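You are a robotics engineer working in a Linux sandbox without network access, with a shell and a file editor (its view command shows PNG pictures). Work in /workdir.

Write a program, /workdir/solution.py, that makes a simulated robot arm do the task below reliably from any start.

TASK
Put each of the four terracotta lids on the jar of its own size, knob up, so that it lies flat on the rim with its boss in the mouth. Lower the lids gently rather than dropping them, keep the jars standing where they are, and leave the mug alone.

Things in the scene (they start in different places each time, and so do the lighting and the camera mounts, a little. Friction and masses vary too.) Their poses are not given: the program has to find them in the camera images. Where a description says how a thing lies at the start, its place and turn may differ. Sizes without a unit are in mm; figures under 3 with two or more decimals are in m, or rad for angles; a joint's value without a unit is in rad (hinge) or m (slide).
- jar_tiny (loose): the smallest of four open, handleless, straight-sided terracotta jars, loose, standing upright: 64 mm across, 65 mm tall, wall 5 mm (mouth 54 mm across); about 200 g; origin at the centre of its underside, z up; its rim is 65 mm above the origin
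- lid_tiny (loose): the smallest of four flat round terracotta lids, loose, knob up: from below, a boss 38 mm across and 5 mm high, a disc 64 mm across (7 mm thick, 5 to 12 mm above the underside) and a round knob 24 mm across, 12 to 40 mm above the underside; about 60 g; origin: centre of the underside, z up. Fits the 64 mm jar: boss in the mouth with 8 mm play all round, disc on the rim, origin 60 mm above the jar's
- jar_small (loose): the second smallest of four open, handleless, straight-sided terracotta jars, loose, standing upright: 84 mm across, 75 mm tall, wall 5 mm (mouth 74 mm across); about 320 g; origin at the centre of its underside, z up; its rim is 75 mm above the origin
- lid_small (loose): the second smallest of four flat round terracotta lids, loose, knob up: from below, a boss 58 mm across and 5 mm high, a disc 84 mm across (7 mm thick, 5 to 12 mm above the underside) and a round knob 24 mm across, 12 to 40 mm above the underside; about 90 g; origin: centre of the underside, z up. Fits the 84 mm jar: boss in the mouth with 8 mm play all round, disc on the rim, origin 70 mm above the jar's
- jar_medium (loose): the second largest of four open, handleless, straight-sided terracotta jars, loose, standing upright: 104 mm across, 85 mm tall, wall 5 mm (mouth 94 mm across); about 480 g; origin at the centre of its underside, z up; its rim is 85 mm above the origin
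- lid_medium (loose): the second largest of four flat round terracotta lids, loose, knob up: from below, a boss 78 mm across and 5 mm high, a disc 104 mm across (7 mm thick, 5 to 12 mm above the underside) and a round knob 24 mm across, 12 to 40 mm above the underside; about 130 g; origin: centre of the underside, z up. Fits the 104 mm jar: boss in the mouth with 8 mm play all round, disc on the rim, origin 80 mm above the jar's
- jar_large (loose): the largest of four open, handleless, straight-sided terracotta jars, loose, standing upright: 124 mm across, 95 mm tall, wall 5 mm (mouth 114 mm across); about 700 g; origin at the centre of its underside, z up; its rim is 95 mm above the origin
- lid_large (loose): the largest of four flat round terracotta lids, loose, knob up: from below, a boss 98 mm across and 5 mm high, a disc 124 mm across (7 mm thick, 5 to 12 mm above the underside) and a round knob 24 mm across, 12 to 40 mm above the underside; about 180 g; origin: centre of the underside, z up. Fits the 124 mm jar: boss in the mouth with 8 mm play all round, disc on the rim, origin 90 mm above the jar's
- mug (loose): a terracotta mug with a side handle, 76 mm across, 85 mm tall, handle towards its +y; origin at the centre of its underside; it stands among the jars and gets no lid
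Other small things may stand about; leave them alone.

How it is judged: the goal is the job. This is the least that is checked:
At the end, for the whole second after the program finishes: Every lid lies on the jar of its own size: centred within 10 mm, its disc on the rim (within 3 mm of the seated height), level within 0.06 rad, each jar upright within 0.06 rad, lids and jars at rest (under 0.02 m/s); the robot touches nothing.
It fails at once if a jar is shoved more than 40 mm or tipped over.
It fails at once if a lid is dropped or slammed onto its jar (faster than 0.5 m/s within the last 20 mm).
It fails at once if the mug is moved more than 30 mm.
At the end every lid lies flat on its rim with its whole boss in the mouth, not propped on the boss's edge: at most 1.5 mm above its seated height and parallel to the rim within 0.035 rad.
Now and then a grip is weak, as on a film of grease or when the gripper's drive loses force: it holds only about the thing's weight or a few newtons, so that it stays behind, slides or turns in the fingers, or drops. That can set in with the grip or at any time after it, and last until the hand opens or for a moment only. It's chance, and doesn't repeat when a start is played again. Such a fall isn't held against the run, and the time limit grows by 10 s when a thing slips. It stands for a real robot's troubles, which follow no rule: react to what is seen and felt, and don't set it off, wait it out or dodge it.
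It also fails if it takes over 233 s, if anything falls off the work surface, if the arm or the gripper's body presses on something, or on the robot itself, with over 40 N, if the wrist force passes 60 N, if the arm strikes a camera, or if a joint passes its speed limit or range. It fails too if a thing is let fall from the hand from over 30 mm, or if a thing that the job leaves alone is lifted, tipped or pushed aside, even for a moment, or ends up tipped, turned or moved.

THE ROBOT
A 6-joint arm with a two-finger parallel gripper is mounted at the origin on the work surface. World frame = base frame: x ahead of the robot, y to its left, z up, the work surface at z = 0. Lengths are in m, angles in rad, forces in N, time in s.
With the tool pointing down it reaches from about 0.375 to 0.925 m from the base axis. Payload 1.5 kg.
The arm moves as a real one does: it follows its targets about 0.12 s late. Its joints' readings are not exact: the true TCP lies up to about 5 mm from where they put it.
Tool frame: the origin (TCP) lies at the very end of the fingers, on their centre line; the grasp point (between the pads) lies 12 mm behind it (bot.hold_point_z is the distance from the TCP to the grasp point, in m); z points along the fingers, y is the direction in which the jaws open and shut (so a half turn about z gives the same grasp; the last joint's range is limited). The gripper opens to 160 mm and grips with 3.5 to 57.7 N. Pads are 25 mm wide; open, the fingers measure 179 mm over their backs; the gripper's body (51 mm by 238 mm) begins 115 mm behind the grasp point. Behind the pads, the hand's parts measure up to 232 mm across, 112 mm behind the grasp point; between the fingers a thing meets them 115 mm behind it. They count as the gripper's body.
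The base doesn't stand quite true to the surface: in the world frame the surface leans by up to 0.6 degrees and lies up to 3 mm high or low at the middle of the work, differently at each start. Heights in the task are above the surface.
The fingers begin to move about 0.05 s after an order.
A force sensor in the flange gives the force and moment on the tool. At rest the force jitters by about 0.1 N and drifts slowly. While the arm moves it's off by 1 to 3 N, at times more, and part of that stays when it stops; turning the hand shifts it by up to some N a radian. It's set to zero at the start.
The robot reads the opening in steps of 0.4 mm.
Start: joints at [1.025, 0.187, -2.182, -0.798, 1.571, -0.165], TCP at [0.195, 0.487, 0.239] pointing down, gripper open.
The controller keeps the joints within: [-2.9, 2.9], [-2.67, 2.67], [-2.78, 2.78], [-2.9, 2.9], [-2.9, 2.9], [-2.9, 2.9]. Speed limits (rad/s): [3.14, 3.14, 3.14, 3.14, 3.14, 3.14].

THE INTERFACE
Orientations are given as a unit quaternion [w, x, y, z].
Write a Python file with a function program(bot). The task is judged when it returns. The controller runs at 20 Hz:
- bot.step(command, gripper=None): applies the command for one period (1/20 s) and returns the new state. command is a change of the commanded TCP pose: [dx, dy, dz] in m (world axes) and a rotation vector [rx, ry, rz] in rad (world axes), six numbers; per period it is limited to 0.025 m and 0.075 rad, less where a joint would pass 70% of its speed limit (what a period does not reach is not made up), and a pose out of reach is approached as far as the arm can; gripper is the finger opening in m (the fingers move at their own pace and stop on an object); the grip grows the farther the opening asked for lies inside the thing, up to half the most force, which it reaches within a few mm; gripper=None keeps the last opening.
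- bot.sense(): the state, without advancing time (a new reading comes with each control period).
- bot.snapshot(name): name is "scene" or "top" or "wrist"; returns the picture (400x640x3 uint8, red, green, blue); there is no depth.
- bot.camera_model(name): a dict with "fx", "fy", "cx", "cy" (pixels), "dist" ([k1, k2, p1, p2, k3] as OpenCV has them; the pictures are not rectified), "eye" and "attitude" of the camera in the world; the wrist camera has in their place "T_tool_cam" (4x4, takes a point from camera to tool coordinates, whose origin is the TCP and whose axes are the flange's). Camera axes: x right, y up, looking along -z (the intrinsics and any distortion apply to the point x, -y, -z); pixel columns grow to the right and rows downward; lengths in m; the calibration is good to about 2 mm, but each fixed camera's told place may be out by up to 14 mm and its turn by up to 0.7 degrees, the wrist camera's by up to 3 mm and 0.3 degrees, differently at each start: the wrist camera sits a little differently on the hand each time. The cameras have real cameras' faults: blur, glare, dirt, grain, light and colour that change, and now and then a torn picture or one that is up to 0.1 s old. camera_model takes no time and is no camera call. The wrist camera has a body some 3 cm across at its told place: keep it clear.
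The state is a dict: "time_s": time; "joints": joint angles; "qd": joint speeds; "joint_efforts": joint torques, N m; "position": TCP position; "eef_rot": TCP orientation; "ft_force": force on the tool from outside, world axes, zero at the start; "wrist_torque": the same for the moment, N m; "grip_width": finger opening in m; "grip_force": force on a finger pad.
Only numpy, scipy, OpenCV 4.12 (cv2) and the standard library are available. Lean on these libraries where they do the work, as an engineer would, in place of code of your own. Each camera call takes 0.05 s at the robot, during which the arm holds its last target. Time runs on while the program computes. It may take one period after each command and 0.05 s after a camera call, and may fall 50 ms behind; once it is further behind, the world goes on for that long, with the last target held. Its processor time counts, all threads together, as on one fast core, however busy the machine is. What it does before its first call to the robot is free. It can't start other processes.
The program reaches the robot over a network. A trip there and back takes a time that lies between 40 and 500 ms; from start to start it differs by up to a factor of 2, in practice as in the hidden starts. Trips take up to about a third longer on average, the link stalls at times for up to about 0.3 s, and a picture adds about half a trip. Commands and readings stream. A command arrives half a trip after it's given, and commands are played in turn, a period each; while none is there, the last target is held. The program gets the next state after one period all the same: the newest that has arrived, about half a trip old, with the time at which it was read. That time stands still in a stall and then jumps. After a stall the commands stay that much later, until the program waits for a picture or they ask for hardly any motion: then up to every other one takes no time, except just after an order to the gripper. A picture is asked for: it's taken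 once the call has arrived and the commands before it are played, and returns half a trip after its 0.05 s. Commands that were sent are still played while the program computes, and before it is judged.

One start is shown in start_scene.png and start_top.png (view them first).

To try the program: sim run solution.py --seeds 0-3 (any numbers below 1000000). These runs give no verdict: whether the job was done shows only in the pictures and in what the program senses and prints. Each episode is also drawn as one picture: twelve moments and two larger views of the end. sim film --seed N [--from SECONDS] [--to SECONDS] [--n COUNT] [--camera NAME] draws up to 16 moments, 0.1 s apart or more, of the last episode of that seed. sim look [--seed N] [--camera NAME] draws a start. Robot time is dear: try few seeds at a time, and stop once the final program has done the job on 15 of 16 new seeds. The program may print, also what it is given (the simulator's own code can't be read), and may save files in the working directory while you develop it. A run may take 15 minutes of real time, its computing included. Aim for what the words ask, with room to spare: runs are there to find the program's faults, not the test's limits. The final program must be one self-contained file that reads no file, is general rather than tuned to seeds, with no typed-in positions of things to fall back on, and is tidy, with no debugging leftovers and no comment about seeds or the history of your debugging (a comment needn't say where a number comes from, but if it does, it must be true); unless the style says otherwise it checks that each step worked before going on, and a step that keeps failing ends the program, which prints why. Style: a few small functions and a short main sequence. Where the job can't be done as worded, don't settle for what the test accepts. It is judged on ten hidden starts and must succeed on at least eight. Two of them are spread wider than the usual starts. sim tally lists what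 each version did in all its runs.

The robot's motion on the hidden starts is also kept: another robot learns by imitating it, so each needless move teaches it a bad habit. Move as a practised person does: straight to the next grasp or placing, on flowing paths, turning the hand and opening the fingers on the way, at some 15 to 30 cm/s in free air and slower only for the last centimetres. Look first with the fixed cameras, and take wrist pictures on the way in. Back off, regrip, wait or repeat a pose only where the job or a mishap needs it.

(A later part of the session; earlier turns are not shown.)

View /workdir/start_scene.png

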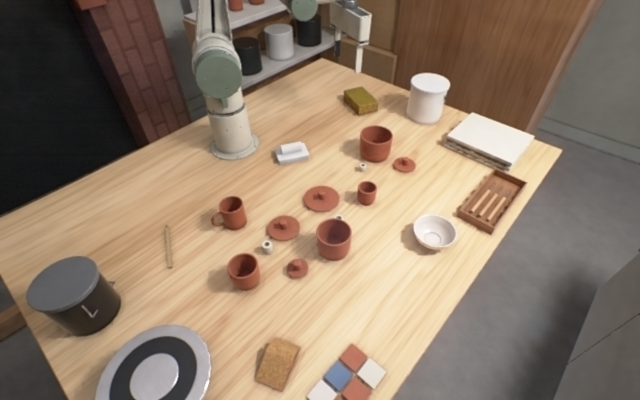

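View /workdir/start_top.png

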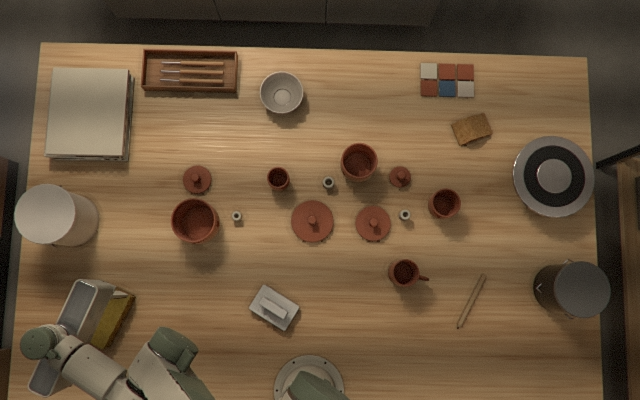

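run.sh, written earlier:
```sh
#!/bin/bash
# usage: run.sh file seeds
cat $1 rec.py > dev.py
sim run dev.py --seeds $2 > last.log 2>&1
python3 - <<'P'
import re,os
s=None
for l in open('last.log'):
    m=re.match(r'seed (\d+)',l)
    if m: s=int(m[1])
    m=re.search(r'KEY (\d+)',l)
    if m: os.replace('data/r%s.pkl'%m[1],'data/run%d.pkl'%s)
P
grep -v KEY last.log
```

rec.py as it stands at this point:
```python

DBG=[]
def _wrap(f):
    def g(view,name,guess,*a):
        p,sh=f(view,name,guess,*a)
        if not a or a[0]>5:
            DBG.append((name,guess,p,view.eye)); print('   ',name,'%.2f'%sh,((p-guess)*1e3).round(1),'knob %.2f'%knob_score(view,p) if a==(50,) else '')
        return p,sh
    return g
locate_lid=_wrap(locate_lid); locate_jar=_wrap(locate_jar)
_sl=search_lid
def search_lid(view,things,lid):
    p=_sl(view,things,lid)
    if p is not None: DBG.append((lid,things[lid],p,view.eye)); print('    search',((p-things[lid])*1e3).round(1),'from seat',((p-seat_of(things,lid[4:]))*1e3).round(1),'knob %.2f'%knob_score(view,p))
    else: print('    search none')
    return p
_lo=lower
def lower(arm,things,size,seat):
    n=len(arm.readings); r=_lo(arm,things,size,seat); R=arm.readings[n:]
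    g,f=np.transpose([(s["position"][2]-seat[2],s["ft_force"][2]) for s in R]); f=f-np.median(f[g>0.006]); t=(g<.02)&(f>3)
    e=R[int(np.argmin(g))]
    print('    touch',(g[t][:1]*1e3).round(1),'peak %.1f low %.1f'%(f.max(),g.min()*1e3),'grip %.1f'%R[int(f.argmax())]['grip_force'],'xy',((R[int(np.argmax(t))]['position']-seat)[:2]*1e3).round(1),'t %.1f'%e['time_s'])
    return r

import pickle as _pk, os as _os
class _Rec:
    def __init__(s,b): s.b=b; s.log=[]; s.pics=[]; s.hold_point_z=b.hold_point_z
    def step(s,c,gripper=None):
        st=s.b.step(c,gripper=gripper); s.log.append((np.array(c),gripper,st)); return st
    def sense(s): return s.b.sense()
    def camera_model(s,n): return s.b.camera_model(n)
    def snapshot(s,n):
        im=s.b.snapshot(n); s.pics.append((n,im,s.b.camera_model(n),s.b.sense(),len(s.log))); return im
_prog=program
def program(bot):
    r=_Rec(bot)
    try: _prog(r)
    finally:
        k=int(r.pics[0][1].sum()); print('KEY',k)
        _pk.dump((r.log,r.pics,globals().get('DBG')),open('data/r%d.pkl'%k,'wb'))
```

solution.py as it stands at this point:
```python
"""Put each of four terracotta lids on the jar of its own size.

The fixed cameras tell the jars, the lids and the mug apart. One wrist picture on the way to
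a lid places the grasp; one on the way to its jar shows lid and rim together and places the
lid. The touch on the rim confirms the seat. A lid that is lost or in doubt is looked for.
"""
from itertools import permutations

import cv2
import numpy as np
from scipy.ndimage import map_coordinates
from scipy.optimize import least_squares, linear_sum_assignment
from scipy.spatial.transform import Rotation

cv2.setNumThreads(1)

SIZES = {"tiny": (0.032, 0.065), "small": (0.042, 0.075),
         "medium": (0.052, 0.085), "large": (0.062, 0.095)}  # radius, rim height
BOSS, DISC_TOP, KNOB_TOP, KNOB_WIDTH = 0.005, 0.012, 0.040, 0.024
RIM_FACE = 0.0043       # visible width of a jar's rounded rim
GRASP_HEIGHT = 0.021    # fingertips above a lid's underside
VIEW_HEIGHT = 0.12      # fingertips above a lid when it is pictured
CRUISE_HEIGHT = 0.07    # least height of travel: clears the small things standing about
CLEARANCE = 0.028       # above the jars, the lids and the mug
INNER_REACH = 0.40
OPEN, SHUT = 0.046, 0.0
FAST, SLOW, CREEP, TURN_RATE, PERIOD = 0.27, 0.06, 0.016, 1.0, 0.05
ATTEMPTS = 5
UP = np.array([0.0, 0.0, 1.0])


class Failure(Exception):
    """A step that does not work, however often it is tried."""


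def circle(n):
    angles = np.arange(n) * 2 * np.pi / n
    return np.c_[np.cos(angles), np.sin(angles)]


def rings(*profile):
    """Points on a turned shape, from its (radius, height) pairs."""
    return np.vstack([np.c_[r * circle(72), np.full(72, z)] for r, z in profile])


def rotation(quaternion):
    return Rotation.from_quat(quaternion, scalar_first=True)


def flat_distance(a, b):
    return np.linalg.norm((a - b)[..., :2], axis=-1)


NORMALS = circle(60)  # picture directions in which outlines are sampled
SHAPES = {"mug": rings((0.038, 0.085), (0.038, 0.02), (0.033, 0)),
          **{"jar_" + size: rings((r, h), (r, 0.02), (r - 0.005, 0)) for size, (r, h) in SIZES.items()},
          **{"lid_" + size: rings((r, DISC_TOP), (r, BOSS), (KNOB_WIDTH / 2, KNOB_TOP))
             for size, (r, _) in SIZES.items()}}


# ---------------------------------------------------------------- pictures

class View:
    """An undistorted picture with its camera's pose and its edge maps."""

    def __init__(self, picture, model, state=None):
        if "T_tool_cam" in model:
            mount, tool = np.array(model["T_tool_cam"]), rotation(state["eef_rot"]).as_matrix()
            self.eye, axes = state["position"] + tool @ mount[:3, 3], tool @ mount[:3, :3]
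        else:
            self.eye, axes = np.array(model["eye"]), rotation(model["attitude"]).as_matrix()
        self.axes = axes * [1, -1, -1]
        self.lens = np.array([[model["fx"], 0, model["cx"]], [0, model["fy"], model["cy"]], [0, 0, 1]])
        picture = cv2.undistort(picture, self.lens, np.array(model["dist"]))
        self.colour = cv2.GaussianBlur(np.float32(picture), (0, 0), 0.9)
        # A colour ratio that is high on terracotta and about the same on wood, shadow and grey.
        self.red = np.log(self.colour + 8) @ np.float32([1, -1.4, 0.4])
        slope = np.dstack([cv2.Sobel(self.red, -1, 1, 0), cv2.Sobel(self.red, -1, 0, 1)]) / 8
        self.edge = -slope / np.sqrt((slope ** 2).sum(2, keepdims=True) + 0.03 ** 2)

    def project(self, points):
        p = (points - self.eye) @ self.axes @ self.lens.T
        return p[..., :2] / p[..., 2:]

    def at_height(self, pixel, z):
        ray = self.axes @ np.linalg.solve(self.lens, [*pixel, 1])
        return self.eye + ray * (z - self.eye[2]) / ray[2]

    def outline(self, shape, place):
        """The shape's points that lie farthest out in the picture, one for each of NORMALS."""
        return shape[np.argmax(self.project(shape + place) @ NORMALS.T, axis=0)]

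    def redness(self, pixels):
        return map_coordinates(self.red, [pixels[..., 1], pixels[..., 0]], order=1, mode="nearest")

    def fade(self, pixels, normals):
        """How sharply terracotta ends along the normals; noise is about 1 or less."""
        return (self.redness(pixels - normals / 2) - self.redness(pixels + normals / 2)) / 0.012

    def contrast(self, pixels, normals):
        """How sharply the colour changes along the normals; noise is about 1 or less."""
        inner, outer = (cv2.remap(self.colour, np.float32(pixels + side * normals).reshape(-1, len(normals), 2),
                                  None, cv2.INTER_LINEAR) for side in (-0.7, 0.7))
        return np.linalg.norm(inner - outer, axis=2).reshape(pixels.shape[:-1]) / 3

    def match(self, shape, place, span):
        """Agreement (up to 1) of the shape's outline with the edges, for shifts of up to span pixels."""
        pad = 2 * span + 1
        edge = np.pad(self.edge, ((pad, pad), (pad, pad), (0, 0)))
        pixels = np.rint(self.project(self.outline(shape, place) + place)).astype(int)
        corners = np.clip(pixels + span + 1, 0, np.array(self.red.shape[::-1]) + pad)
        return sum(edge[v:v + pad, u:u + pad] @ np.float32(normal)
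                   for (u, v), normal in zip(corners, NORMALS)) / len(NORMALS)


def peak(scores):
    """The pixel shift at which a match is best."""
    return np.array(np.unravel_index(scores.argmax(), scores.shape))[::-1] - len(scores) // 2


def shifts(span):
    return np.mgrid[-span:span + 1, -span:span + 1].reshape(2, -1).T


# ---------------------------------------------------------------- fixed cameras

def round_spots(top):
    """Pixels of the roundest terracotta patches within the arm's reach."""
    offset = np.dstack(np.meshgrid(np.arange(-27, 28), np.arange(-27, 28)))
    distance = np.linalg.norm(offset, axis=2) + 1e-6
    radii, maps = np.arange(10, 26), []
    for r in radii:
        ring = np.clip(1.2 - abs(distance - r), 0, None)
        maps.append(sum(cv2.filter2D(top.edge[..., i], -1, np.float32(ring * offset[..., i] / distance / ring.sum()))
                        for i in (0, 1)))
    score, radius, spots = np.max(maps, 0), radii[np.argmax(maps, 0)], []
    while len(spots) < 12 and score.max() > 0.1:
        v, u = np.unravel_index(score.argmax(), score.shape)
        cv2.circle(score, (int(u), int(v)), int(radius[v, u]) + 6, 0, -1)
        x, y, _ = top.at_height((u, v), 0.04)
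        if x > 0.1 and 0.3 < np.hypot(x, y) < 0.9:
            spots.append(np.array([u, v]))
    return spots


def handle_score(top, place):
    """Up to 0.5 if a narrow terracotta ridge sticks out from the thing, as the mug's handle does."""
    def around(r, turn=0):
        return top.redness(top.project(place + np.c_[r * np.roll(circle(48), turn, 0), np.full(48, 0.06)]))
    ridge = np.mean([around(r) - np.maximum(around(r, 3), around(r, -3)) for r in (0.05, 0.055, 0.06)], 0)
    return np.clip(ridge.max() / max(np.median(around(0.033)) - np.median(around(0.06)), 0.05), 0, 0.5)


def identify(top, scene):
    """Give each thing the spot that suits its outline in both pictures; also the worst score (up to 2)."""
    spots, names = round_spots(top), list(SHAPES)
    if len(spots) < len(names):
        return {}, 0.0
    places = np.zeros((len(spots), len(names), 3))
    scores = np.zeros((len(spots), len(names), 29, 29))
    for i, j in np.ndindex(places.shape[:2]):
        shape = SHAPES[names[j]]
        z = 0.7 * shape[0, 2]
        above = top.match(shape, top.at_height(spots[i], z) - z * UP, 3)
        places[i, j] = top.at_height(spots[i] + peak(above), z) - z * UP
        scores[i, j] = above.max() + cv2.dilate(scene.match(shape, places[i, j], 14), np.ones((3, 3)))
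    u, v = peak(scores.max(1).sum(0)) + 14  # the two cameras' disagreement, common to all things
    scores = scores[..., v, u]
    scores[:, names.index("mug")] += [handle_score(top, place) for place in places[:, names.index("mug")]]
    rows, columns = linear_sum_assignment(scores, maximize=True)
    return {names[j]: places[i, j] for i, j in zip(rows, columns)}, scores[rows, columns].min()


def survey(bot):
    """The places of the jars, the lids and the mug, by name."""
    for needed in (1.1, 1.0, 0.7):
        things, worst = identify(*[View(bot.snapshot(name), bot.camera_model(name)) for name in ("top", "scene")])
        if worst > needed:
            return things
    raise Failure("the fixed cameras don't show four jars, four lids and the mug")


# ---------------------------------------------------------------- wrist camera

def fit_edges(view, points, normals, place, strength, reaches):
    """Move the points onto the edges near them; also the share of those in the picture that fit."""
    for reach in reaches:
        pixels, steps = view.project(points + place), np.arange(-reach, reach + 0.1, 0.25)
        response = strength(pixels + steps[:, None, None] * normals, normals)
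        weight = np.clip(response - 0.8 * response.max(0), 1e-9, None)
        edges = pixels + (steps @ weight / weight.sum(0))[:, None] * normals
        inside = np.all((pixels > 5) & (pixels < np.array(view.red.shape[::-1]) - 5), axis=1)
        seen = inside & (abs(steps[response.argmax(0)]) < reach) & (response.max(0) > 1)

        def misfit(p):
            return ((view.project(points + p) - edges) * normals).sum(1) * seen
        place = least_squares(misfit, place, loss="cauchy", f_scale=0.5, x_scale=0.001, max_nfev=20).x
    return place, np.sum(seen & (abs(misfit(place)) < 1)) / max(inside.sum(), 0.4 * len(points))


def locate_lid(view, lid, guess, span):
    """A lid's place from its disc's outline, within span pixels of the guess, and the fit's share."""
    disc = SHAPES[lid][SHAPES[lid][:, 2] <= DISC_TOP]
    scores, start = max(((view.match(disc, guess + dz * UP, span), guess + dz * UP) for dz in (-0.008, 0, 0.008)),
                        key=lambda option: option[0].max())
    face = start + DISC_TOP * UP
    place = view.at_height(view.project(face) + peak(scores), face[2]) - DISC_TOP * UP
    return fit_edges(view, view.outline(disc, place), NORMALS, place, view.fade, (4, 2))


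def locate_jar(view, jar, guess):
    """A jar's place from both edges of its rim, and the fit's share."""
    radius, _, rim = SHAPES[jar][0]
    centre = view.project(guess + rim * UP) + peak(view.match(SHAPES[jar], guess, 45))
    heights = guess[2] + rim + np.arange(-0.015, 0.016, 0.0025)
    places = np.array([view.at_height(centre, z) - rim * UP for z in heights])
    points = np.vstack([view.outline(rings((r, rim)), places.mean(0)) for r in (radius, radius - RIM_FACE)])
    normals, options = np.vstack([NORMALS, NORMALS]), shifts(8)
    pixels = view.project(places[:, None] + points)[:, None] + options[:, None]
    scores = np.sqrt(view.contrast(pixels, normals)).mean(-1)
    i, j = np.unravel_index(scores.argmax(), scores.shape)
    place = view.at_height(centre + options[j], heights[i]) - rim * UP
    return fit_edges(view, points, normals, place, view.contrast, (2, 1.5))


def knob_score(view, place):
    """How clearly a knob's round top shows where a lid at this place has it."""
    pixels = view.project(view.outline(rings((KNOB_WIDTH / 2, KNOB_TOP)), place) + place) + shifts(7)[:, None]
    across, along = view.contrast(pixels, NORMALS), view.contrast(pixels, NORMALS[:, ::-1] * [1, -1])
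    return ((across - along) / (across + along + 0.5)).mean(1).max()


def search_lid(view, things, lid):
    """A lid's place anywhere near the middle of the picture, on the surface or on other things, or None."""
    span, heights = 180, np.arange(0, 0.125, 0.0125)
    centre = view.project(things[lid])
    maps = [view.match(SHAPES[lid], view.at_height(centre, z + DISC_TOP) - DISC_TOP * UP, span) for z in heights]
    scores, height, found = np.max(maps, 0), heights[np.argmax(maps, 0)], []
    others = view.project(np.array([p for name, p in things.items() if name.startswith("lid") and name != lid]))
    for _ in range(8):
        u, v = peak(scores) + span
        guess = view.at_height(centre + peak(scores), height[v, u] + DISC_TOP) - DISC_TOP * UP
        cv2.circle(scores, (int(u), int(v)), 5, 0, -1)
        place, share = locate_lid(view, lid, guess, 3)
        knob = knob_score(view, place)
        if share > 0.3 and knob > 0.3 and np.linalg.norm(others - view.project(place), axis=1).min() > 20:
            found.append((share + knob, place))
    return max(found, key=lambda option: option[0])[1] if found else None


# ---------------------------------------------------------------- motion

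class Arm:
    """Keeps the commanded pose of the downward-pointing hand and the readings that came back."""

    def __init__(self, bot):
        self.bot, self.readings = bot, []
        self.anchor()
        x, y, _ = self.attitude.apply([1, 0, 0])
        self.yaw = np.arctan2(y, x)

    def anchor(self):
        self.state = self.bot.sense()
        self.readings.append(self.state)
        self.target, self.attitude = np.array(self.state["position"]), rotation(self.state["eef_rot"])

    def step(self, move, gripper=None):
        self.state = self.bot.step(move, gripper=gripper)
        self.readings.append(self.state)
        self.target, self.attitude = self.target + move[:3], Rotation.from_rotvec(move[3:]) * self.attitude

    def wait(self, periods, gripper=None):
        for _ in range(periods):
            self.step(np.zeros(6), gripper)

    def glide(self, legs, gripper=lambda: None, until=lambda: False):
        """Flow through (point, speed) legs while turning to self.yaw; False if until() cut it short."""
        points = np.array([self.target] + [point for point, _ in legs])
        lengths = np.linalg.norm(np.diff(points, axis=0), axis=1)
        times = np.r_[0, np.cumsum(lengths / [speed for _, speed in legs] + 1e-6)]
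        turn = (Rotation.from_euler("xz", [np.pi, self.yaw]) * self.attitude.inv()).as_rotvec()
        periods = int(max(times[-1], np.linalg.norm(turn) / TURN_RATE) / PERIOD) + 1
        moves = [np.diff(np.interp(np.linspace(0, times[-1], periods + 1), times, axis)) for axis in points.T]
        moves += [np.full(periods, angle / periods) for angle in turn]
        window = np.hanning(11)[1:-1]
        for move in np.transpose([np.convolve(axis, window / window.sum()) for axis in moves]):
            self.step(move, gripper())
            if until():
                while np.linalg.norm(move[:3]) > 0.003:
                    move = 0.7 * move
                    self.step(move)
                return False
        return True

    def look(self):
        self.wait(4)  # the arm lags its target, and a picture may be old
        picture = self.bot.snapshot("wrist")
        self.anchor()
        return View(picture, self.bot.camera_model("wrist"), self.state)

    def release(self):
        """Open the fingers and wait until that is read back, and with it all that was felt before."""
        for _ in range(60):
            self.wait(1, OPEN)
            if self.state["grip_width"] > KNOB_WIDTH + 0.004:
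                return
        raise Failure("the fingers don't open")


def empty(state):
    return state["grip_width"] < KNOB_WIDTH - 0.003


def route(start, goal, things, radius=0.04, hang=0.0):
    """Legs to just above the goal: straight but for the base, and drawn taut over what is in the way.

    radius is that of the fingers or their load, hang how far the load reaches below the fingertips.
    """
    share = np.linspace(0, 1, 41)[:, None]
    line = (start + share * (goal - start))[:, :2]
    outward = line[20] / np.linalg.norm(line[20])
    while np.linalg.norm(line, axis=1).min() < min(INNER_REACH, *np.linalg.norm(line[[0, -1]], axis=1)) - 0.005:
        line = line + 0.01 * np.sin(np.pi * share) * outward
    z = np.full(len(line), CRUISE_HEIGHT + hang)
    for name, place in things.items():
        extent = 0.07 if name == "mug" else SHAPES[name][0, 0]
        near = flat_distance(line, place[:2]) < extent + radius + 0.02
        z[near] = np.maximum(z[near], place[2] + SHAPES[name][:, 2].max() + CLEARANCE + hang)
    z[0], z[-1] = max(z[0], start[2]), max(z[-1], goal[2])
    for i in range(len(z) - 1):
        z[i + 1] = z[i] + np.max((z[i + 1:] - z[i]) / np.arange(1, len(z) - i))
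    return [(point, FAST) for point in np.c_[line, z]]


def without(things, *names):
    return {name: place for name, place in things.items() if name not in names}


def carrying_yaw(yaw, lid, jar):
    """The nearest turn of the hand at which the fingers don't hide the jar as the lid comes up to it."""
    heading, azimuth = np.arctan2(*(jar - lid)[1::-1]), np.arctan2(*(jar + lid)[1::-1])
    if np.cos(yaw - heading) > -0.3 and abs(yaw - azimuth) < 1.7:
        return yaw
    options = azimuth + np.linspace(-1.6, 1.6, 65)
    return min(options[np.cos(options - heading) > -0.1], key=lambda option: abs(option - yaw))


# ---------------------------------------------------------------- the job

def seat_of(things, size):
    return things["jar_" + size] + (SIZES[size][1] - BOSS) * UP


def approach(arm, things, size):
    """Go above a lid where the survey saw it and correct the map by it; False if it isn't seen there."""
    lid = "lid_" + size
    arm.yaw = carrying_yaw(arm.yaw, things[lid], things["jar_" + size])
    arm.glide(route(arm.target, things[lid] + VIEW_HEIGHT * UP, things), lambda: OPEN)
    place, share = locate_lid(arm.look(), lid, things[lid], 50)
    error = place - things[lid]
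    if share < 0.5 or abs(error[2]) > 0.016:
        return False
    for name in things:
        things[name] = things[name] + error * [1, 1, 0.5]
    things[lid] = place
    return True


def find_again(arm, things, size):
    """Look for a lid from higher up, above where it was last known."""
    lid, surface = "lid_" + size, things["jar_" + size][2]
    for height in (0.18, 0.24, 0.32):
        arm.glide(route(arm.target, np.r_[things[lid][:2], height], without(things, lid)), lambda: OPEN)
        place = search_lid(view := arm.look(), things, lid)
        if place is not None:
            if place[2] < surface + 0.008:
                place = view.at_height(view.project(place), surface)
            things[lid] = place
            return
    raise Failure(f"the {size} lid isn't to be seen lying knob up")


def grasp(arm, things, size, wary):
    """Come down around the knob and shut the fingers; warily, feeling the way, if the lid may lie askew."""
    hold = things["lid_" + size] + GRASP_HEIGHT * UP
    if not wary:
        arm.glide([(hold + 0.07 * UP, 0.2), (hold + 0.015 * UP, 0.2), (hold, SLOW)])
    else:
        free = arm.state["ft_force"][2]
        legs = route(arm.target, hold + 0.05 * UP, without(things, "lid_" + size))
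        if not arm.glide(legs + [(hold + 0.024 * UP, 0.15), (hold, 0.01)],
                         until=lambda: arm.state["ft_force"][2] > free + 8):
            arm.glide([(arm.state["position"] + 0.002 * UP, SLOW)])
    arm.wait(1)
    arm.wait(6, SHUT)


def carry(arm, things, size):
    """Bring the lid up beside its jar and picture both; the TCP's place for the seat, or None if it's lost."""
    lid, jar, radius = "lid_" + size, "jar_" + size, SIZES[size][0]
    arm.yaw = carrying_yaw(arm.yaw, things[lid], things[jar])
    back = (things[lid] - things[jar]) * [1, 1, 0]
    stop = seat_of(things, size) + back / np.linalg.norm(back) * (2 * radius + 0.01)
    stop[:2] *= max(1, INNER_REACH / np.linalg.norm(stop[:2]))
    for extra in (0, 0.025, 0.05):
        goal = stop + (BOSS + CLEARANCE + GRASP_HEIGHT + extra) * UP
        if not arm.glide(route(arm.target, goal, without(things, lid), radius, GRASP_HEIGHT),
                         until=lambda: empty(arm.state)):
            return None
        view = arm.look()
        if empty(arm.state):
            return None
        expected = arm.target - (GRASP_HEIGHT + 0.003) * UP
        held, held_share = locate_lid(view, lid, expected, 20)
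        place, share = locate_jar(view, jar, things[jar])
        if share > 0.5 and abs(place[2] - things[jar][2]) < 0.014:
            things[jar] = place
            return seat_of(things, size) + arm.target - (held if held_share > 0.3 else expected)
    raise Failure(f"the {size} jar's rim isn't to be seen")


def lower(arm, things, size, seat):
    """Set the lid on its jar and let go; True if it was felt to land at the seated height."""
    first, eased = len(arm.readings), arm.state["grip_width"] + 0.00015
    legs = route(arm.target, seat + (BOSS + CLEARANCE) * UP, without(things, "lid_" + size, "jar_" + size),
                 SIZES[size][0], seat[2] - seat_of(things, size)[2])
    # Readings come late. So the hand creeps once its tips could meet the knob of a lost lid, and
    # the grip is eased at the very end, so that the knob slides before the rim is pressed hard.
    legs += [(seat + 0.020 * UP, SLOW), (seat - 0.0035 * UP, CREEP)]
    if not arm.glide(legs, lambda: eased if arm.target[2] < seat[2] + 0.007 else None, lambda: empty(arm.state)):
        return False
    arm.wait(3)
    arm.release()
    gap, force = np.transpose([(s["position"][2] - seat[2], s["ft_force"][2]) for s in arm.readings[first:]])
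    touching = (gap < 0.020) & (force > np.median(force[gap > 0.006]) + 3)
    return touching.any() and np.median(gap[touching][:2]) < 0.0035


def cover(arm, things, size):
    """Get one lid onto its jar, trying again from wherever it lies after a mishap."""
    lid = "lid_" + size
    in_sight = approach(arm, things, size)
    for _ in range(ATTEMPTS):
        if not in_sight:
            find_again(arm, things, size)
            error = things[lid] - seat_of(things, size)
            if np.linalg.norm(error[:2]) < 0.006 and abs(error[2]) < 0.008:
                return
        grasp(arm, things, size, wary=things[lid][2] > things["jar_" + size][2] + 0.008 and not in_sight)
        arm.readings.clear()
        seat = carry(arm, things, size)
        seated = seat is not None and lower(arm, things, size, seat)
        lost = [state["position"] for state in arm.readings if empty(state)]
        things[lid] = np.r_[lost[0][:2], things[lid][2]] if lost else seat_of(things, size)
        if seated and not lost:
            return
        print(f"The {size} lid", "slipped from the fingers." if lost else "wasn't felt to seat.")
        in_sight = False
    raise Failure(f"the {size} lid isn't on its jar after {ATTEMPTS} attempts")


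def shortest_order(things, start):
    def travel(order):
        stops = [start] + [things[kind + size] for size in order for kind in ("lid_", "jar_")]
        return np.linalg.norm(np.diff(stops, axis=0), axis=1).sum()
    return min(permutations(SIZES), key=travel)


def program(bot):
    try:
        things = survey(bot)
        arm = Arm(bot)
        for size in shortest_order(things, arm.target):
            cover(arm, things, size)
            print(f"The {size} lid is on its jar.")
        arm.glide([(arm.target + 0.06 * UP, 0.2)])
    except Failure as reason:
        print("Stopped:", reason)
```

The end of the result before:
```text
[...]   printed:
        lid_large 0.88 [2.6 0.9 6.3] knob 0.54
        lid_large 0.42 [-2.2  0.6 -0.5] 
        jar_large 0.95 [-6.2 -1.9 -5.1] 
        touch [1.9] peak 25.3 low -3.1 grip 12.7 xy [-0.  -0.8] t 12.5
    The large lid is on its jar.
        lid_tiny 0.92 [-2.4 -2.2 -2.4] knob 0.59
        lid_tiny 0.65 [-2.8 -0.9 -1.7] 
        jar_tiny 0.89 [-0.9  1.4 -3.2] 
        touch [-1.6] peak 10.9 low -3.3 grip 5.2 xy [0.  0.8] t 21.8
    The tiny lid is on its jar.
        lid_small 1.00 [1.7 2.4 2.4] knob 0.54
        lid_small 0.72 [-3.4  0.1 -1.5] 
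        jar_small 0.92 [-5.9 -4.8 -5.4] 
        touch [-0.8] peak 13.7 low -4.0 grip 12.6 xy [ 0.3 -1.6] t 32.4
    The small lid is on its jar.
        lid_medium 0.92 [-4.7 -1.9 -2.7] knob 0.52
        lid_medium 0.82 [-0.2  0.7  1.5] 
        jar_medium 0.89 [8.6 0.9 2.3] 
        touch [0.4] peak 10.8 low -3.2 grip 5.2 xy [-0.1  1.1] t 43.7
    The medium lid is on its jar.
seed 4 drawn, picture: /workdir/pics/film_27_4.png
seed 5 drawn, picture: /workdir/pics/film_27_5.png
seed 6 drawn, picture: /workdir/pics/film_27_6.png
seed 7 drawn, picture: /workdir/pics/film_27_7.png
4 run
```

```bash
cd /workdir; cat > ends.py <<'E'
import sys,cv2,numpy as np
I=[cv2.imread(f)[675:] for f in sys.argv[1:]]
cv2.imwrite('m.png',np.vstack(I))
E
python3 ends.py pics/film_27_[4-7].png
```

View /workdir/m.png

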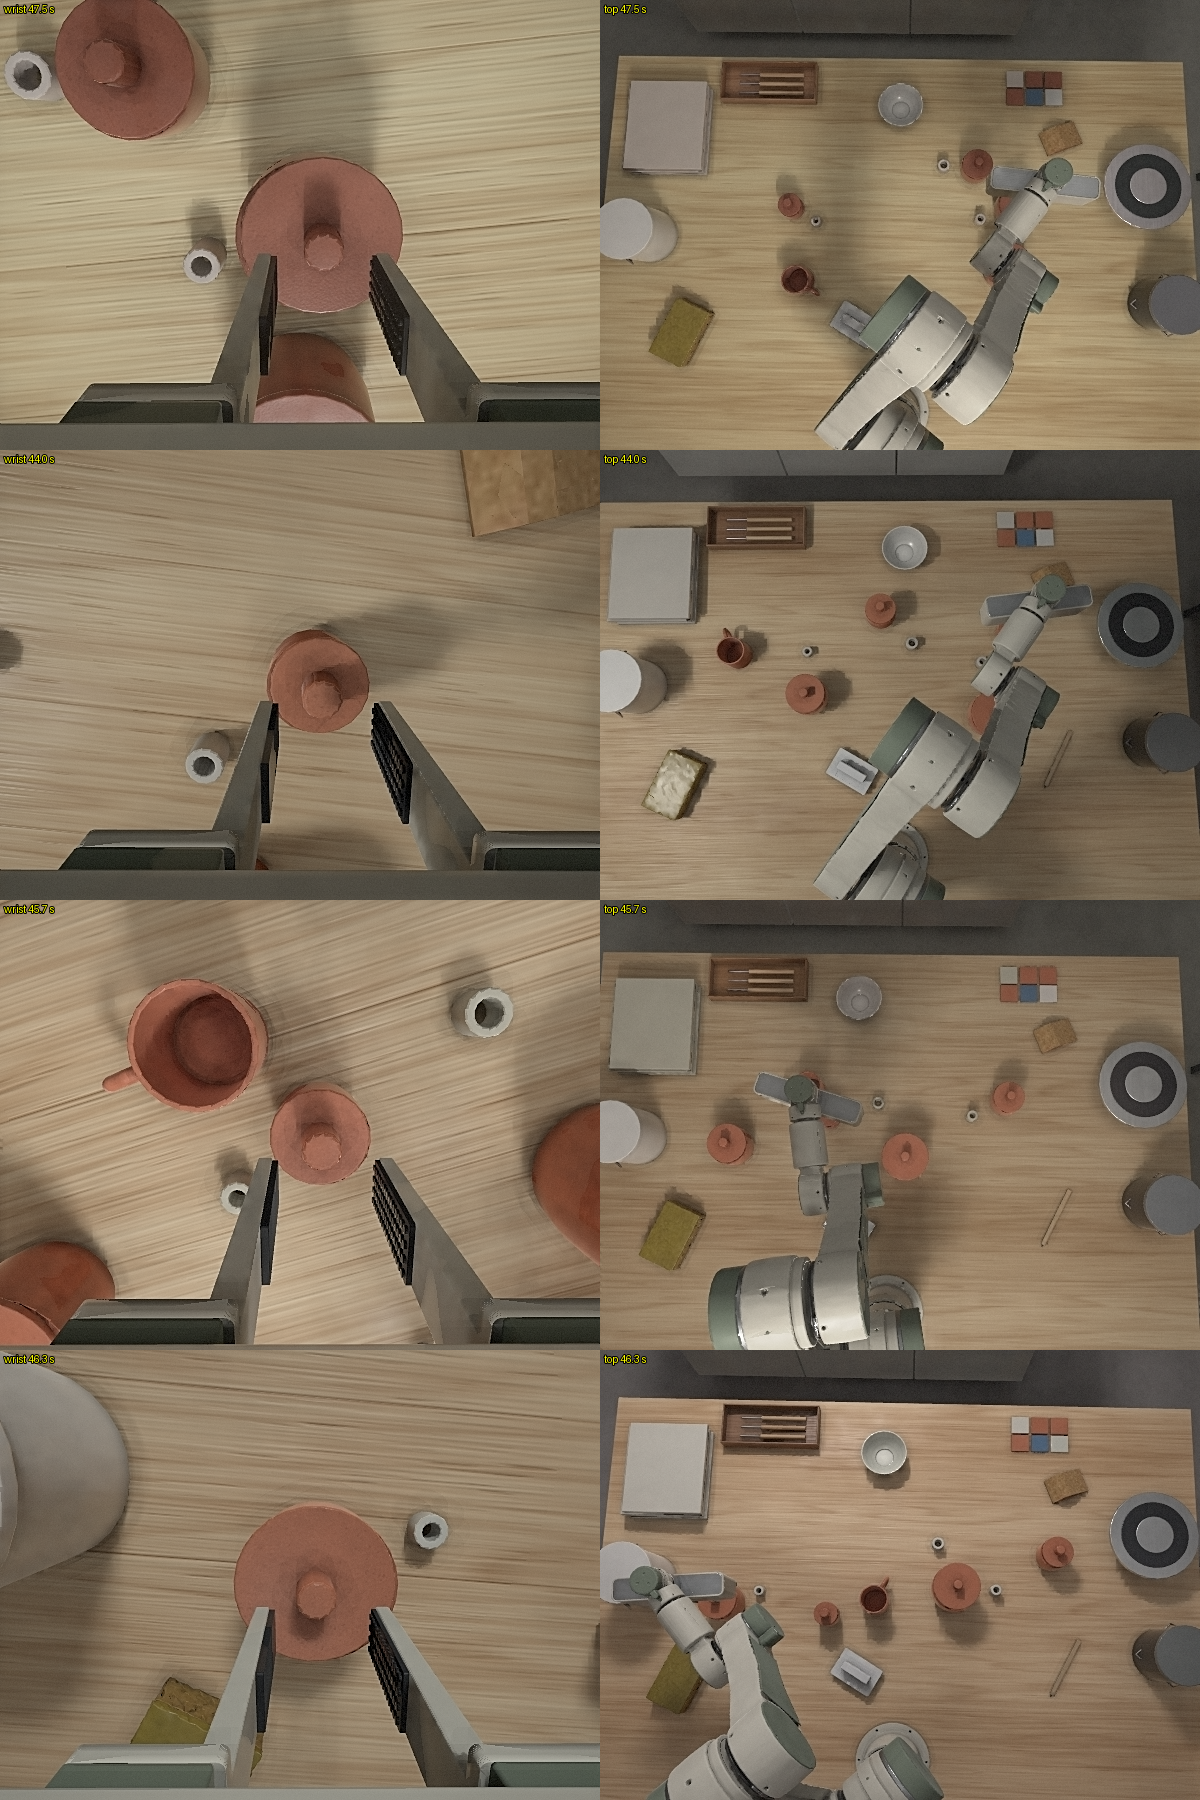

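```bash
cd /workdir; python3 - <<'E'
s=open('solution.py').read()
s=s.replace('''first, eased = len(arm.readings), arm.state["grip_width"] + 0.00015''','first = len(arm.readings)').replace('lambda: eased if','lambda: EASED if').replace('OPEN, SHUT = 0.046, 0.0','OPEN, EASED, SHUT = 0.046, KNOB_WIDTH - 0.0003, 0.0').replace('seat - 0.0035 * UP','seat - 0.005 * UP')
open('solution.py','w').write(s)
open('inj.py','w').write(s+'''
_look=Arm.look
def look(self):
    C=self.target.copy(); v=_look(self); S1=self.target.copy()
    if self.state['grip_width']<.03:
        v2=_look(self); self.v2=v2
        print('    lag1',((S1-C)*1e3).round(1),'lag2',((self.target-C)*1e3).round(1))
        self.target=S1; self.state=dict(self.state,position=S1)
    return v
Arm.look=look
_carry=carry; _lj=locate_jar
ERR={'large':[(0,.013)],'medium':[(.022,0)],'small':[(-.008,-.008)],'tiny':[(0,-.016)]}
def carry(arm,things,size):
    s=_carry(arm,things,size)
    if s is not None:
        j=things['jar_'+size]; print('    settled-first',((_lj(arm.v2,'jar_'+size,j)[0]-j)*1e3).round(1))
        if ERR[size]: s=s+np.r_[ERR[size].pop(),0]
    return s
''')
E
./run.sh inj.py 8-9
```

```text
seed 8: ran (58.38 s, 1.05 s of it while the program computed)
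  peaks (forces smoothed over 0.04 s; joint_speed as a share of its limit): {'wrist_N': 37.33, 'joint_speed': 0.39}
  printed:
        lid_medium 0.88 [1.9 8.5 1.5] knob 0.51
        lag1 [ 1.  -0.1  1. ] lag2 [ 0.9 -0.3  1.1]
        lid_medium 0.62 [ 0.   2.2 -4.4] 
        jar_medium 0.90 [-3.8 -0.4 -2. ] 
        settled-first [0.4 0.  0.6]
        touch [2.5] peak 22.5 low -4.5 grip 9.9 xy [ 0.6 -0.1] t 12.7
    The medium lid is on its jar.
        lid_small 1.00 [-1.8 -2.9 -0.3] knob 0.54
        lag1 [-2.1  0.6 -1.3] lag2 [-0.8  0.  -0.7]
        lid_small 0.87 [-0.1  0.8 -0. ] 
        jar_small 0.94 [-1.1 -1.4 -0.7] 
        settled-first [-1.5  0.7 -0.7]
        touch [2.3] peak 17.8 low -2.7 grip 15.9 xy [ 1.8 -0.7] t 22.3
    The small lid is on its jar.
        lid_tiny 1.00 [ 0.5  1.2 -0.9] knob 0.54
        lag1 [-0.3 -0.2 -0.5] lag2 [-0.4 -0.9 -0.3]
        lid_tiny 0.82 [-1.3  3.3 -1.1] 
        jar_tiny 0.89 [-1.1  0.5 -1.5] 
        settled-first [-0.6  0.9 -0.5]
        touch [3.] peak 17.9 low -1.1 grip 8.1 xy [ 0.5 -1.4] t 32.1
    The tiny lid is on its jar.
        lid_large 0.88 [-0.5 -1.5  1.1] knob 0.50
        lag1 [-0.7  0.1 -0.9] lag2 [-0.5  1.  -0.8]
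        lid_large 0.70 [-0.8  0.4  1.2] 
        jar_large 0.91 [-2.3  0.2 -2.2] 
        settled-first [-0.4 -0.1  0. ]
        touch [5.6] peak 37.3 low -3.2 grip 17.8 xy [1.2 1.3] t 43.2
    The large lid wasn't felt to seat.
        search [ 2.  20.7 13.7] from seat [ 2.  20.7 13.7] knob 0.42
        lag1 [ 0.1 -0.4  0.7] lag2 [ 0.6 -0.1  0.8]
        lid_large 0.43 [-1.5  0.4  1.4] 
        jar_large 0.85 [-3.6 -2.2  1.2] 
        settled-first [-0.3 -0.1 -0.4]
        touch [10.] peak 12.3 low -4.5 grip 5.1 xy [1.  0.8] t 54.2
    The large lid wasn't felt to seat.
        search [1.8 1.7 2.1] from seat [1.8 1.7 2.1] knob 0.47
    The large lid is on its jar.
seed 9: ran (66.18 s, 0.91 s of it while the program computed)
  peaks (forces smoothed over 0.04 s; joint_speed as a share of its limit): {'wrist_N': 30.29, 'joint_speed': 0.33}
  printed:
        lid_small 0.90 [-10.6 -10.3  -0.4] knob 0.48
        lag1 [-0.2 -0.8 -0.1] lag2 [-0.1 -0.3 -0.1]
        lid_small 0.72 [ 1.8 -0.3  1.2] 
        jar_small 0.88 [-0.1  2.2 -1.2] 
        settled-first [-0.3  0.1  1.1]
        touch [1.9] peak 27.6 low -4.1 grip 12.3 xy [1.1 0.8] t 15.8
    The small lid is on its jar.
        lid_large 0.88 [2.4 0.2 0.2] knob 0.49
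        lag1 [-0.2 -0.5 -0.4] lag2 [ 0.2 -0.9 -0.2]
        lid_large 0.70 [ 1.1 -1.5  0.8] 
        jar_large 0.85 [-2.2 -1.2 -0.1] 
        settled-first [-0.8  0.4 -0.3]
        touch [2.7] peak 21.1 low -1.8 grip 10.1 xy [ 0.9 -0.9] t 26.6
    The large lid is on its jar.
        lid_tiny 0.98 [-3.  -1.  -3.2] knob 0.53
        lag1 [ 0.1 -1.  -0.1] lag2 [-0.1 -0.4 -0.1]
        lid_tiny 0.65 [ 1.  -1.5  1.8] 
        jar_tiny 0.87 [-2.   2.4 -3.6] 
        settled-first [ 0.5 -0.1  0.9]
        touch [4.9] peak 27.5 low -0.7 grip 13.9 xy [-0.   0.6] t 39.2
    The tiny lid wasn't felt to seat.
        search [  2.9 -10.3   0.3] from seat [  2.9 -10.3   0.3] knob 0.52
        lag1 [0.3 0.6 0.9] lag2 [0.3 0.3 0.8]
        lid_tiny 0.67 [2.6 0.5 6.1] 
        jar_tiny 0.87 [3.  0.2 1.2] 
        settled-first [0.3 0.1 0.6]
        touch [0.7] peak 29.1 low -1.6 grip 15.7 xy [0.8 0. ] t 51.0
    The tiny lid is on its jar.
        lid_medium 0.92 [2.4 2.5 1.1] knob 0.53
        lag1 [ 1.  -1.4  0.8] lag2 [ 0.6 -0.6  0.5]
        lid_medium 0.73 [ 0.6 -2.1 -0.9] 
        jar_medium 0.82 [-1.1 -0.8 -0. ] 
        settled-first [-1.  -0.3 -0.4]
        touch [2.6] peak 12.2 low -4.5 grip 5.2 xy [-0.2  0.8] t 63.4
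    The medium lid is on its jar.
seed 8 drawn, picture: /workdir/pics/film_29_8.png
seed 9 drawn, picture: /workdir/pics/film_29_9.png
2 run
```

```bash
cd /workdir; python3 - <<'E'
s=open('solution.py').read()
def rep(a,b):
    global s
    assert s.count(a)==1,a
    s=s.replace(a,b)
def between(a,b,new):
    global s
    i=s.index(a); j=s.index(b,i); s=s[:i]+new+s[j:]
rep('''lid. The touch on the rim confirms the seat. A lid that is lost or in doubt is looked for.''','''lid; one as the fingers open confirms the seat. A lid that is lost or in doubt is looked for.''')
between('class Arm:','    def wait(','''class Arm:
    """Keeps the commanded pose of the downward-pointing hand, and where a lid was lost from it."""

    def __init__(self, bot):
        self.bot, self.state, self.lost_at = bot, bot.sense(), None
        self.target, self.attitude = np.array(self.state["position"]), rotation(self.state["eef_rot"])
        x, y, _ = self.attitude.apply([1, 0, 0])
        self.yaw = np.arctan2(y, x)

    def step(self, move, gripper=None):
        self.state = self.bot.step(move, gripper=gripper)
        self.target, self.attitude = self.target + move[:3], Rotation.from_rotvec(move[3:]) * self.attitude

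''')
between('    def look(self):','def route(','''    def look(self, gripper=None):
        """Take a wrist picture at rest, and trim the commanded pose by the reading."""
        self.wait(4, gripper)  # the arm lags its target, and a picture may be old
        picture = self.bot.snapshot("wrist")
        self.state = self.bot.sense()
        error = self.state["position"] - self.target
        self.target = self.target + error * (1.0 if np.linalg.norm(error) > 0.003 else 0.3)
        self.attitude = rotation(self.state["eef_rot"])
        return View(picture, self.bot.camera_model("wrist"), self.state)

    def empty(self):
        """Whether the fingers have shut on nothing; notes the place if so."""
        if self.state["grip_width"] > KNOB_WIDTH - 0.003:
            return False
        self.lost_at = np.array(self.state["position"])
        return True


''')
between('def approach(','def approach(','''def is_seated(things, size, place):
    error = place - seat_of(things, size)
    return np.linalg.norm(error[:2]) < 0.005 and abs(error[2]) < 0.008


''')
between('def grasp(','def shortest_order(','''def grasp(arm, things, size):
    """Come down around the knob and shut the fingers; feel the way if the lid lies on something."""
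    lid, free = "lid_" + size, arm.state["ft_force"][2]
    hold = things[lid] + GRASP_HEIGHT * UP
    legs = route(arm.target, hold + 0.07 * UP, without(things, lid), radius=0.02)
    if things[lid][2] < things["jar_" + size][2] + 0.01:
        legs += [(hold + 0.015 * UP, 0.2), (hold, SLOW)]
    else:
        legs += [(hold + 0.024 * UP, 0.15), (hold, 0.01)]
    if not arm.glide(legs, until=lambda: arm.state["ft_force"][2] > free + 10):
        arm.glide([(arm.state["position"] + 0.002 * UP, SLOW)])
    arm.wait(1)
    arm.wait(6, SHUT)


def carry(arm, things, size):
    """Bring the lid up beside its jar and picture both; the TCP's place for the seat, or None if it's lost."""
    lid, jar, radius = "lid_" + size, "jar_" + size, SIZES[size][0]
    arm.yaw = carrying_yaw(arm.yaw, things[lid], things[jar])
    back = (things[lid] - things[jar]) * [1, 1, 0]
    stop = seat_of(things, size) + back / np.linalg.norm(back) * (2 * radius + 0.01)
    stop[:2] *= max(1, INNER_REACH / np.linalg.norm(stop[:2]))
    for extra in (0, 0.025, 0.05):
        goal = stop + (BOSS + CLEARANCE + GRASP_HEIGHT + extra) * UP
        if not arm.glide(route(arm.target, goal, without(things, lid), radius, GRASP_HEIGHT), until=arm.empty):
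            return None
        view = arm.look()
        if arm.empty():
            return None
        expected = arm.state["position"] - (GRASP_HEIGHT + 0.003) * UP
        held, share = locate_lid(view, lid, expected, 20)
        if share < 0.3 or not -0.02 < held[2] - expected[2] < 0.01:
            held = expected
        place, share = locate_jar(view, jar, things[jar])
        if share > 0.5 and abs(place[2] - things[jar][2]) < 0.014:
            things[jar] = place
            return seat_of(things, size) + arm.state["position"] - held
    raise Failure(f"the {size} jar's rim isn't to be seen")


def lower(arm, things, size, seat):
    """Set the lid on its jar and let go; True if it is then seen seated."""
    lid = "lid_" + size
    legs = route(arm.target, seat + (BOSS + CLEARANCE) * UP, without(things, lid, "jar_" + size),
                 SIZES[size][0], seat[2] - seat_of(things, size)[2])
    # Readings come late. So the hand creeps once its tips could meet the knob of a lost lid, and
    # the grip is eased at the very end, so that the knob slides before the rim is pressed hard.
    legs += [(seat + 0.020 * UP, SLOW), (seat - 0.0035 * UP, CREEP)]
    if not arm.glide(legs, lambda: EASED if arm.target[2] < seat[2] + 0.010 else None, arm.empty):
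        return False
    arm.wait(1)
    view = arm.look(OPEN)
    if arm.state["grip_width"] < KNOB_WIDTH + 0.004:
        raise Failure("the fingers don't open")
    place, share = locate_lid(view, lid, seat_of(things, size), 25)
    return share > 0.3 and knob_score(view, place) > 0.25 and is_seated(things, size, place)


def cover(arm, things, size):
    """Get one lid onto its jar, trying again from wherever it lies after a mishap."""
    lid = "lid_" + size
    if not approach(arm, things, size):
        find_again(arm, things, size)
    for _ in range(ATTEMPTS):
        grasp(arm, things, size)
        arm.lost_at = None
        seat = carry(arm, things, size)
        seated = seat is not None and lower(arm, things, size, seat)
        things[lid] = seat_of(things, size) if arm.lost_at is None else np.r_[arm.lost_at[:2], things[lid][2]]
        if seated:
            return
        print(f"The {size} lid", "wasn't seen seated." if arm.lost_at is None else "slipped from the fingers.")
        find_again(arm, things, size)
        if is_seated(things, size, things[lid]):
            return
    raise Failure(f"the {size} lid isn't on its jar after {ATTEMPTS} attempts")


''')
rep('''        place = search_lid(view := arm.look(), things, lid)
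''','''        view = arm.look()
        place = search_lid(view, things, lid)
''')
open('solution.py','w').write(s)
r=open('rec.py').read()
r=r.replace("if a==(50,)","if a in((50,),(25,))")
i=r.index('_lo=lower'); j=r.index('import pickle')
r=r[:i]+'''_lo=lower
def lower(arm,things,size,seat):
    n=len(arm.bot.log); r=_lo(arm,things,size,seat); R=[l[2] for l in arm.bot.log[n:]]
    print('    t %.1f'%arm.state['time_s'],'end',((arm.state['position']-seat)*1e3).round(1),'peak %.1f'%(max(s['ft_force'][2] for s in R)-R[0]['ft_force'][2]))
    return r
'''+r[j:]
open('rec.py','w').write(r)
open('inj.py','w').write(s+'''
_carry=carry
ERR={'large':[(0,.030)],'medium':[(.022,0)],'small':[(-.008,-.008)],'tiny':[(.016,-.008)]}
def carry(arm,things,size):
    s=_carry(arm,things,size)
    if s is not None and ERR[size]: s=s+np.r_[ERR[size].pop(),0]
    return s
''')
E
./run.sh inj.py 10-11
```

```text
seed 10: ran (87.78 s, 1.11 s of it while the program computed)
  peaks (forces smoothed over 0.04 s; joint_speed as a share of its limit): {'wrist_N': 31.26, 'joint_speed': 0.39}
  printed:
        lid_small 0.98 [ 2.5 -6.6 -1.1] knob 0.53
        lid_small 0.85 [-3.8 -0.3 -1. ] 
        jar_small 0.97 [ 0.2 -2.2 -1.4] 
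        lid_small 0.37 [-2.7 -6.1 13.5] knob 0.31
        t 11.1 end [ 0.4  0.6 -3.2] peak 9.5
    The small lid wasn't seen seated.
        search [-6.5 -9.4  0.7] from seat [-6.5 -9.4  0.7] knob 0.57
        lid_small 0.70 [-0.9  0.6  3.2] 
        jar_small 0.83 [-0.4  1.6  0.3] 
        lid_small 0.77 [ 2.8  1.3 -1. ] knob 0.49
        t 21.2 end [ 0.4  0.2 -3.3] peak 7.8
    The small lid is on its jar.
        lid_tiny 1.00 [-0.8  3.1 -3.7] knob 0.48
        lid_tiny 0.77 [-2.8  2.3  0.5] 
        jar_tiny 0.92 [-0.8 -3.6 -1.9] 
        lid_tiny 0.27 [11.2 -1.3  4.3] knob 0.32
        t 30.9 end [ 1.7 -1.9 -0.9] peak 9.7
    The tiny lid wasn't seen seated.
        search [13.7 -5.5 10. ] from seat [13.7 -5.5 10. ] knob 0.44
        lid_tiny 0.47 [ 1.7  3.4 -7.5] 
        jar_tiny 0.89 [5.6 2.5 0.2] 
        lid_tiny 0.53 [ 0.8 -1.6  4.2] knob 0.35
        t 42.1 end [ 0.5 -0.2 -2.5] peak 2.5
    The tiny lid is on its jar.
        lid_medium 0.95 [ 0.5 -2.5 -0.4] knob 0.48
        lid_medium 0.67 [-0.7  1.7  2.9] 
        jar_medium 0.93 [-0.9  3.8  4.4] 
        lid_medium 0.28 [ -2.6  -1.  -14.6] knob 0.26
        t 53.4 end [ 2.3 -0.1 -1.4] peak 12.2
    The medium lid wasn't seen seated.
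        search [22.2  3.4  2.4] from seat [22.2  3.4  2.4] knob 0.42
        lid_medium 0.68 [-1.2 -5.1 -1.3] 
        jar_medium 0.89 [-1.8 -7.6 -1.7] 
        lid_medium 0.68 [ 1.4  1.3 -0.8] knob 0.46
        t 65.0 end [ 0.9  0.3 -2.3] peak 1.3
    The medium lid is on its jar.
        lid_large 0.90 [-0.2 -0.9  2.6] knob 0.52
        lid_large 0.70 [-2.8  0.4  2.9] 
        jar_large 0.92 [-4.6 -1.2  0.9] 
        lid_large 0.22 [-0.1 12.1  4.9] knob 0.12
        t 74.3 end [6.4 2.2 1.5] peak 18.9
    The large lid wasn't seen seated.
        search [-7.9 25.8  5.1] from seat [-7.9 25.8  5.1] knob 0.46
        lid_large 0.75 [-3.4  0.6  1.9] 
        jar_large 0.85 [-0.5  2.  -0.3] 
        lid_large 0.72 [0.7 0.  1.2] knob 0.44
        t 85.3 end [ 0.9  0.1 -2.7] peak 12.1
    The large lid is on its jar.
seed 11: ran (89.95 s, 1.2 s of it while the program computed)
  peaks (forces smoothed over 0.04 s; joint_speed as a share of its limit): {'wrist_N': 23.8, 'joint_speed': 0.34}
  printed:
        lid_small 0.98 [18.   0.1 -8.5] knob 0.46
        lid_small 0.52 [-0.3 -1.9  5.1] 
        jar_small 0.89 [-2.7 -9.6  3.9] 
        lid_small 0.52 [ -3.8 -17.3   3.6] knob 0.47
        t 13.1 end [ 1.7 -2.6 -0.8] peak 5.3
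    The small lid wasn't seen seated.
        search [-4.8 -8.7  4.2] from seat [-4.8 -8.7  4.2] knob 0.48
        lid_small 0.70 [-0.5 -4.7 -1. ] 
        jar_small 0.91 [-1.1  3.2 -1.9] 
        lid_small 0.77 [ 1.4  1.8 -1.5] knob 0.40
        t 23.8 end [ 0.1  0.5 -3.6] peak 5.4
    The small lid is on its jar.
        lid_large 0.88 [-5.  -7.7 -0.6] knob 0.49
        lid_large 0.85 [ 0.2 -2.   2.5] 
        jar_large 0.84 [4.2 1.6 0.7] 
        lid_large 0.40 [-2.9 -0.3 -8. ] knob 0.14
        t 33.0 end [ 2.9 -1.  -0.5] peak 13.2
    The large lid wasn't seen seated.
        search [-0.1 29.4 12.5] from seat [-0.1 29.4 12.5] knob 0.43
        lid_large 0.42 [-2.3  1.5 -2.1] 
        jar_large 0.78 [-4.6  0.   0.8] 
        lid_large 0.43 [ 3.8 -1.3  6.3] knob 0.29
        t 43.9 end [-0.  -0.6 -3.4] peak 10.3
    The large lid is on its jar.
        lid_medium 0.98 [ 8.2  2.  -1.5] knob 0.46
        lid_medium 0.77 [ 0.2 -2.7  1.4] 
        jar_medium 0.73 [-3.5  1.8 -2.6] 
        lid_medium 0.43 [ 0.2 -0.8 -6.5] knob 0.19
        t 53.5 end [2.5 3.7 0. ] peak 18.0
    The medium lid wasn't seen seated.
        search [23.4 -1.6 15. ] from seat [23.4 -1.6 15. ] knob 0.40
        lid_medium 0.57 [ 3.9 -4.1 -9.7] 
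        jar_medium 0.82 [ 3.1 -0.1  1.8] 
        lid_medium 0.82 [-1.6  0.4 -2. ] knob 0.37
        t 64.3 end [ 0.2  0.1 -3. ] peak 1.4
    The medium lid is on its jar.
        lid_tiny 0.93 [-3.8  1.9 -4.2] knob 0.44
        lid_tiny 0.72 [-3.  -2.   2.6] 
        jar_tiny 0.85 [-8.3 -2.6  3.3] 
        lid_tiny 0.42 [ 1.7  1.  -8.1] knob 0.22
        t 75.1 end [ 2.7 -2.2 -0.3] peak 8.6
    The tiny lid wasn't seen seated.
        search [14.3 -6.8  1.8] from seat [14.3 -6.8  1.8] knob 0.33
        lid_tiny 0.48 [-1.8  4.6 -5.8] 
        jar_tiny 0.79 [ 4.8 10.1 -2.6] 
        lid_tiny 0.67 [-0.1 -2.5 -1.8] knob 0.52
        t 87.3 end [ 0.5 -0.4 -2.6] peak 2.8
    The tiny lid is on its jar.
seed 10 drawn, picture: /workdir/pics/film_31_10.png
seed 11 drawn, picture: /workdir/pics/film_31_11.png
2 run
```

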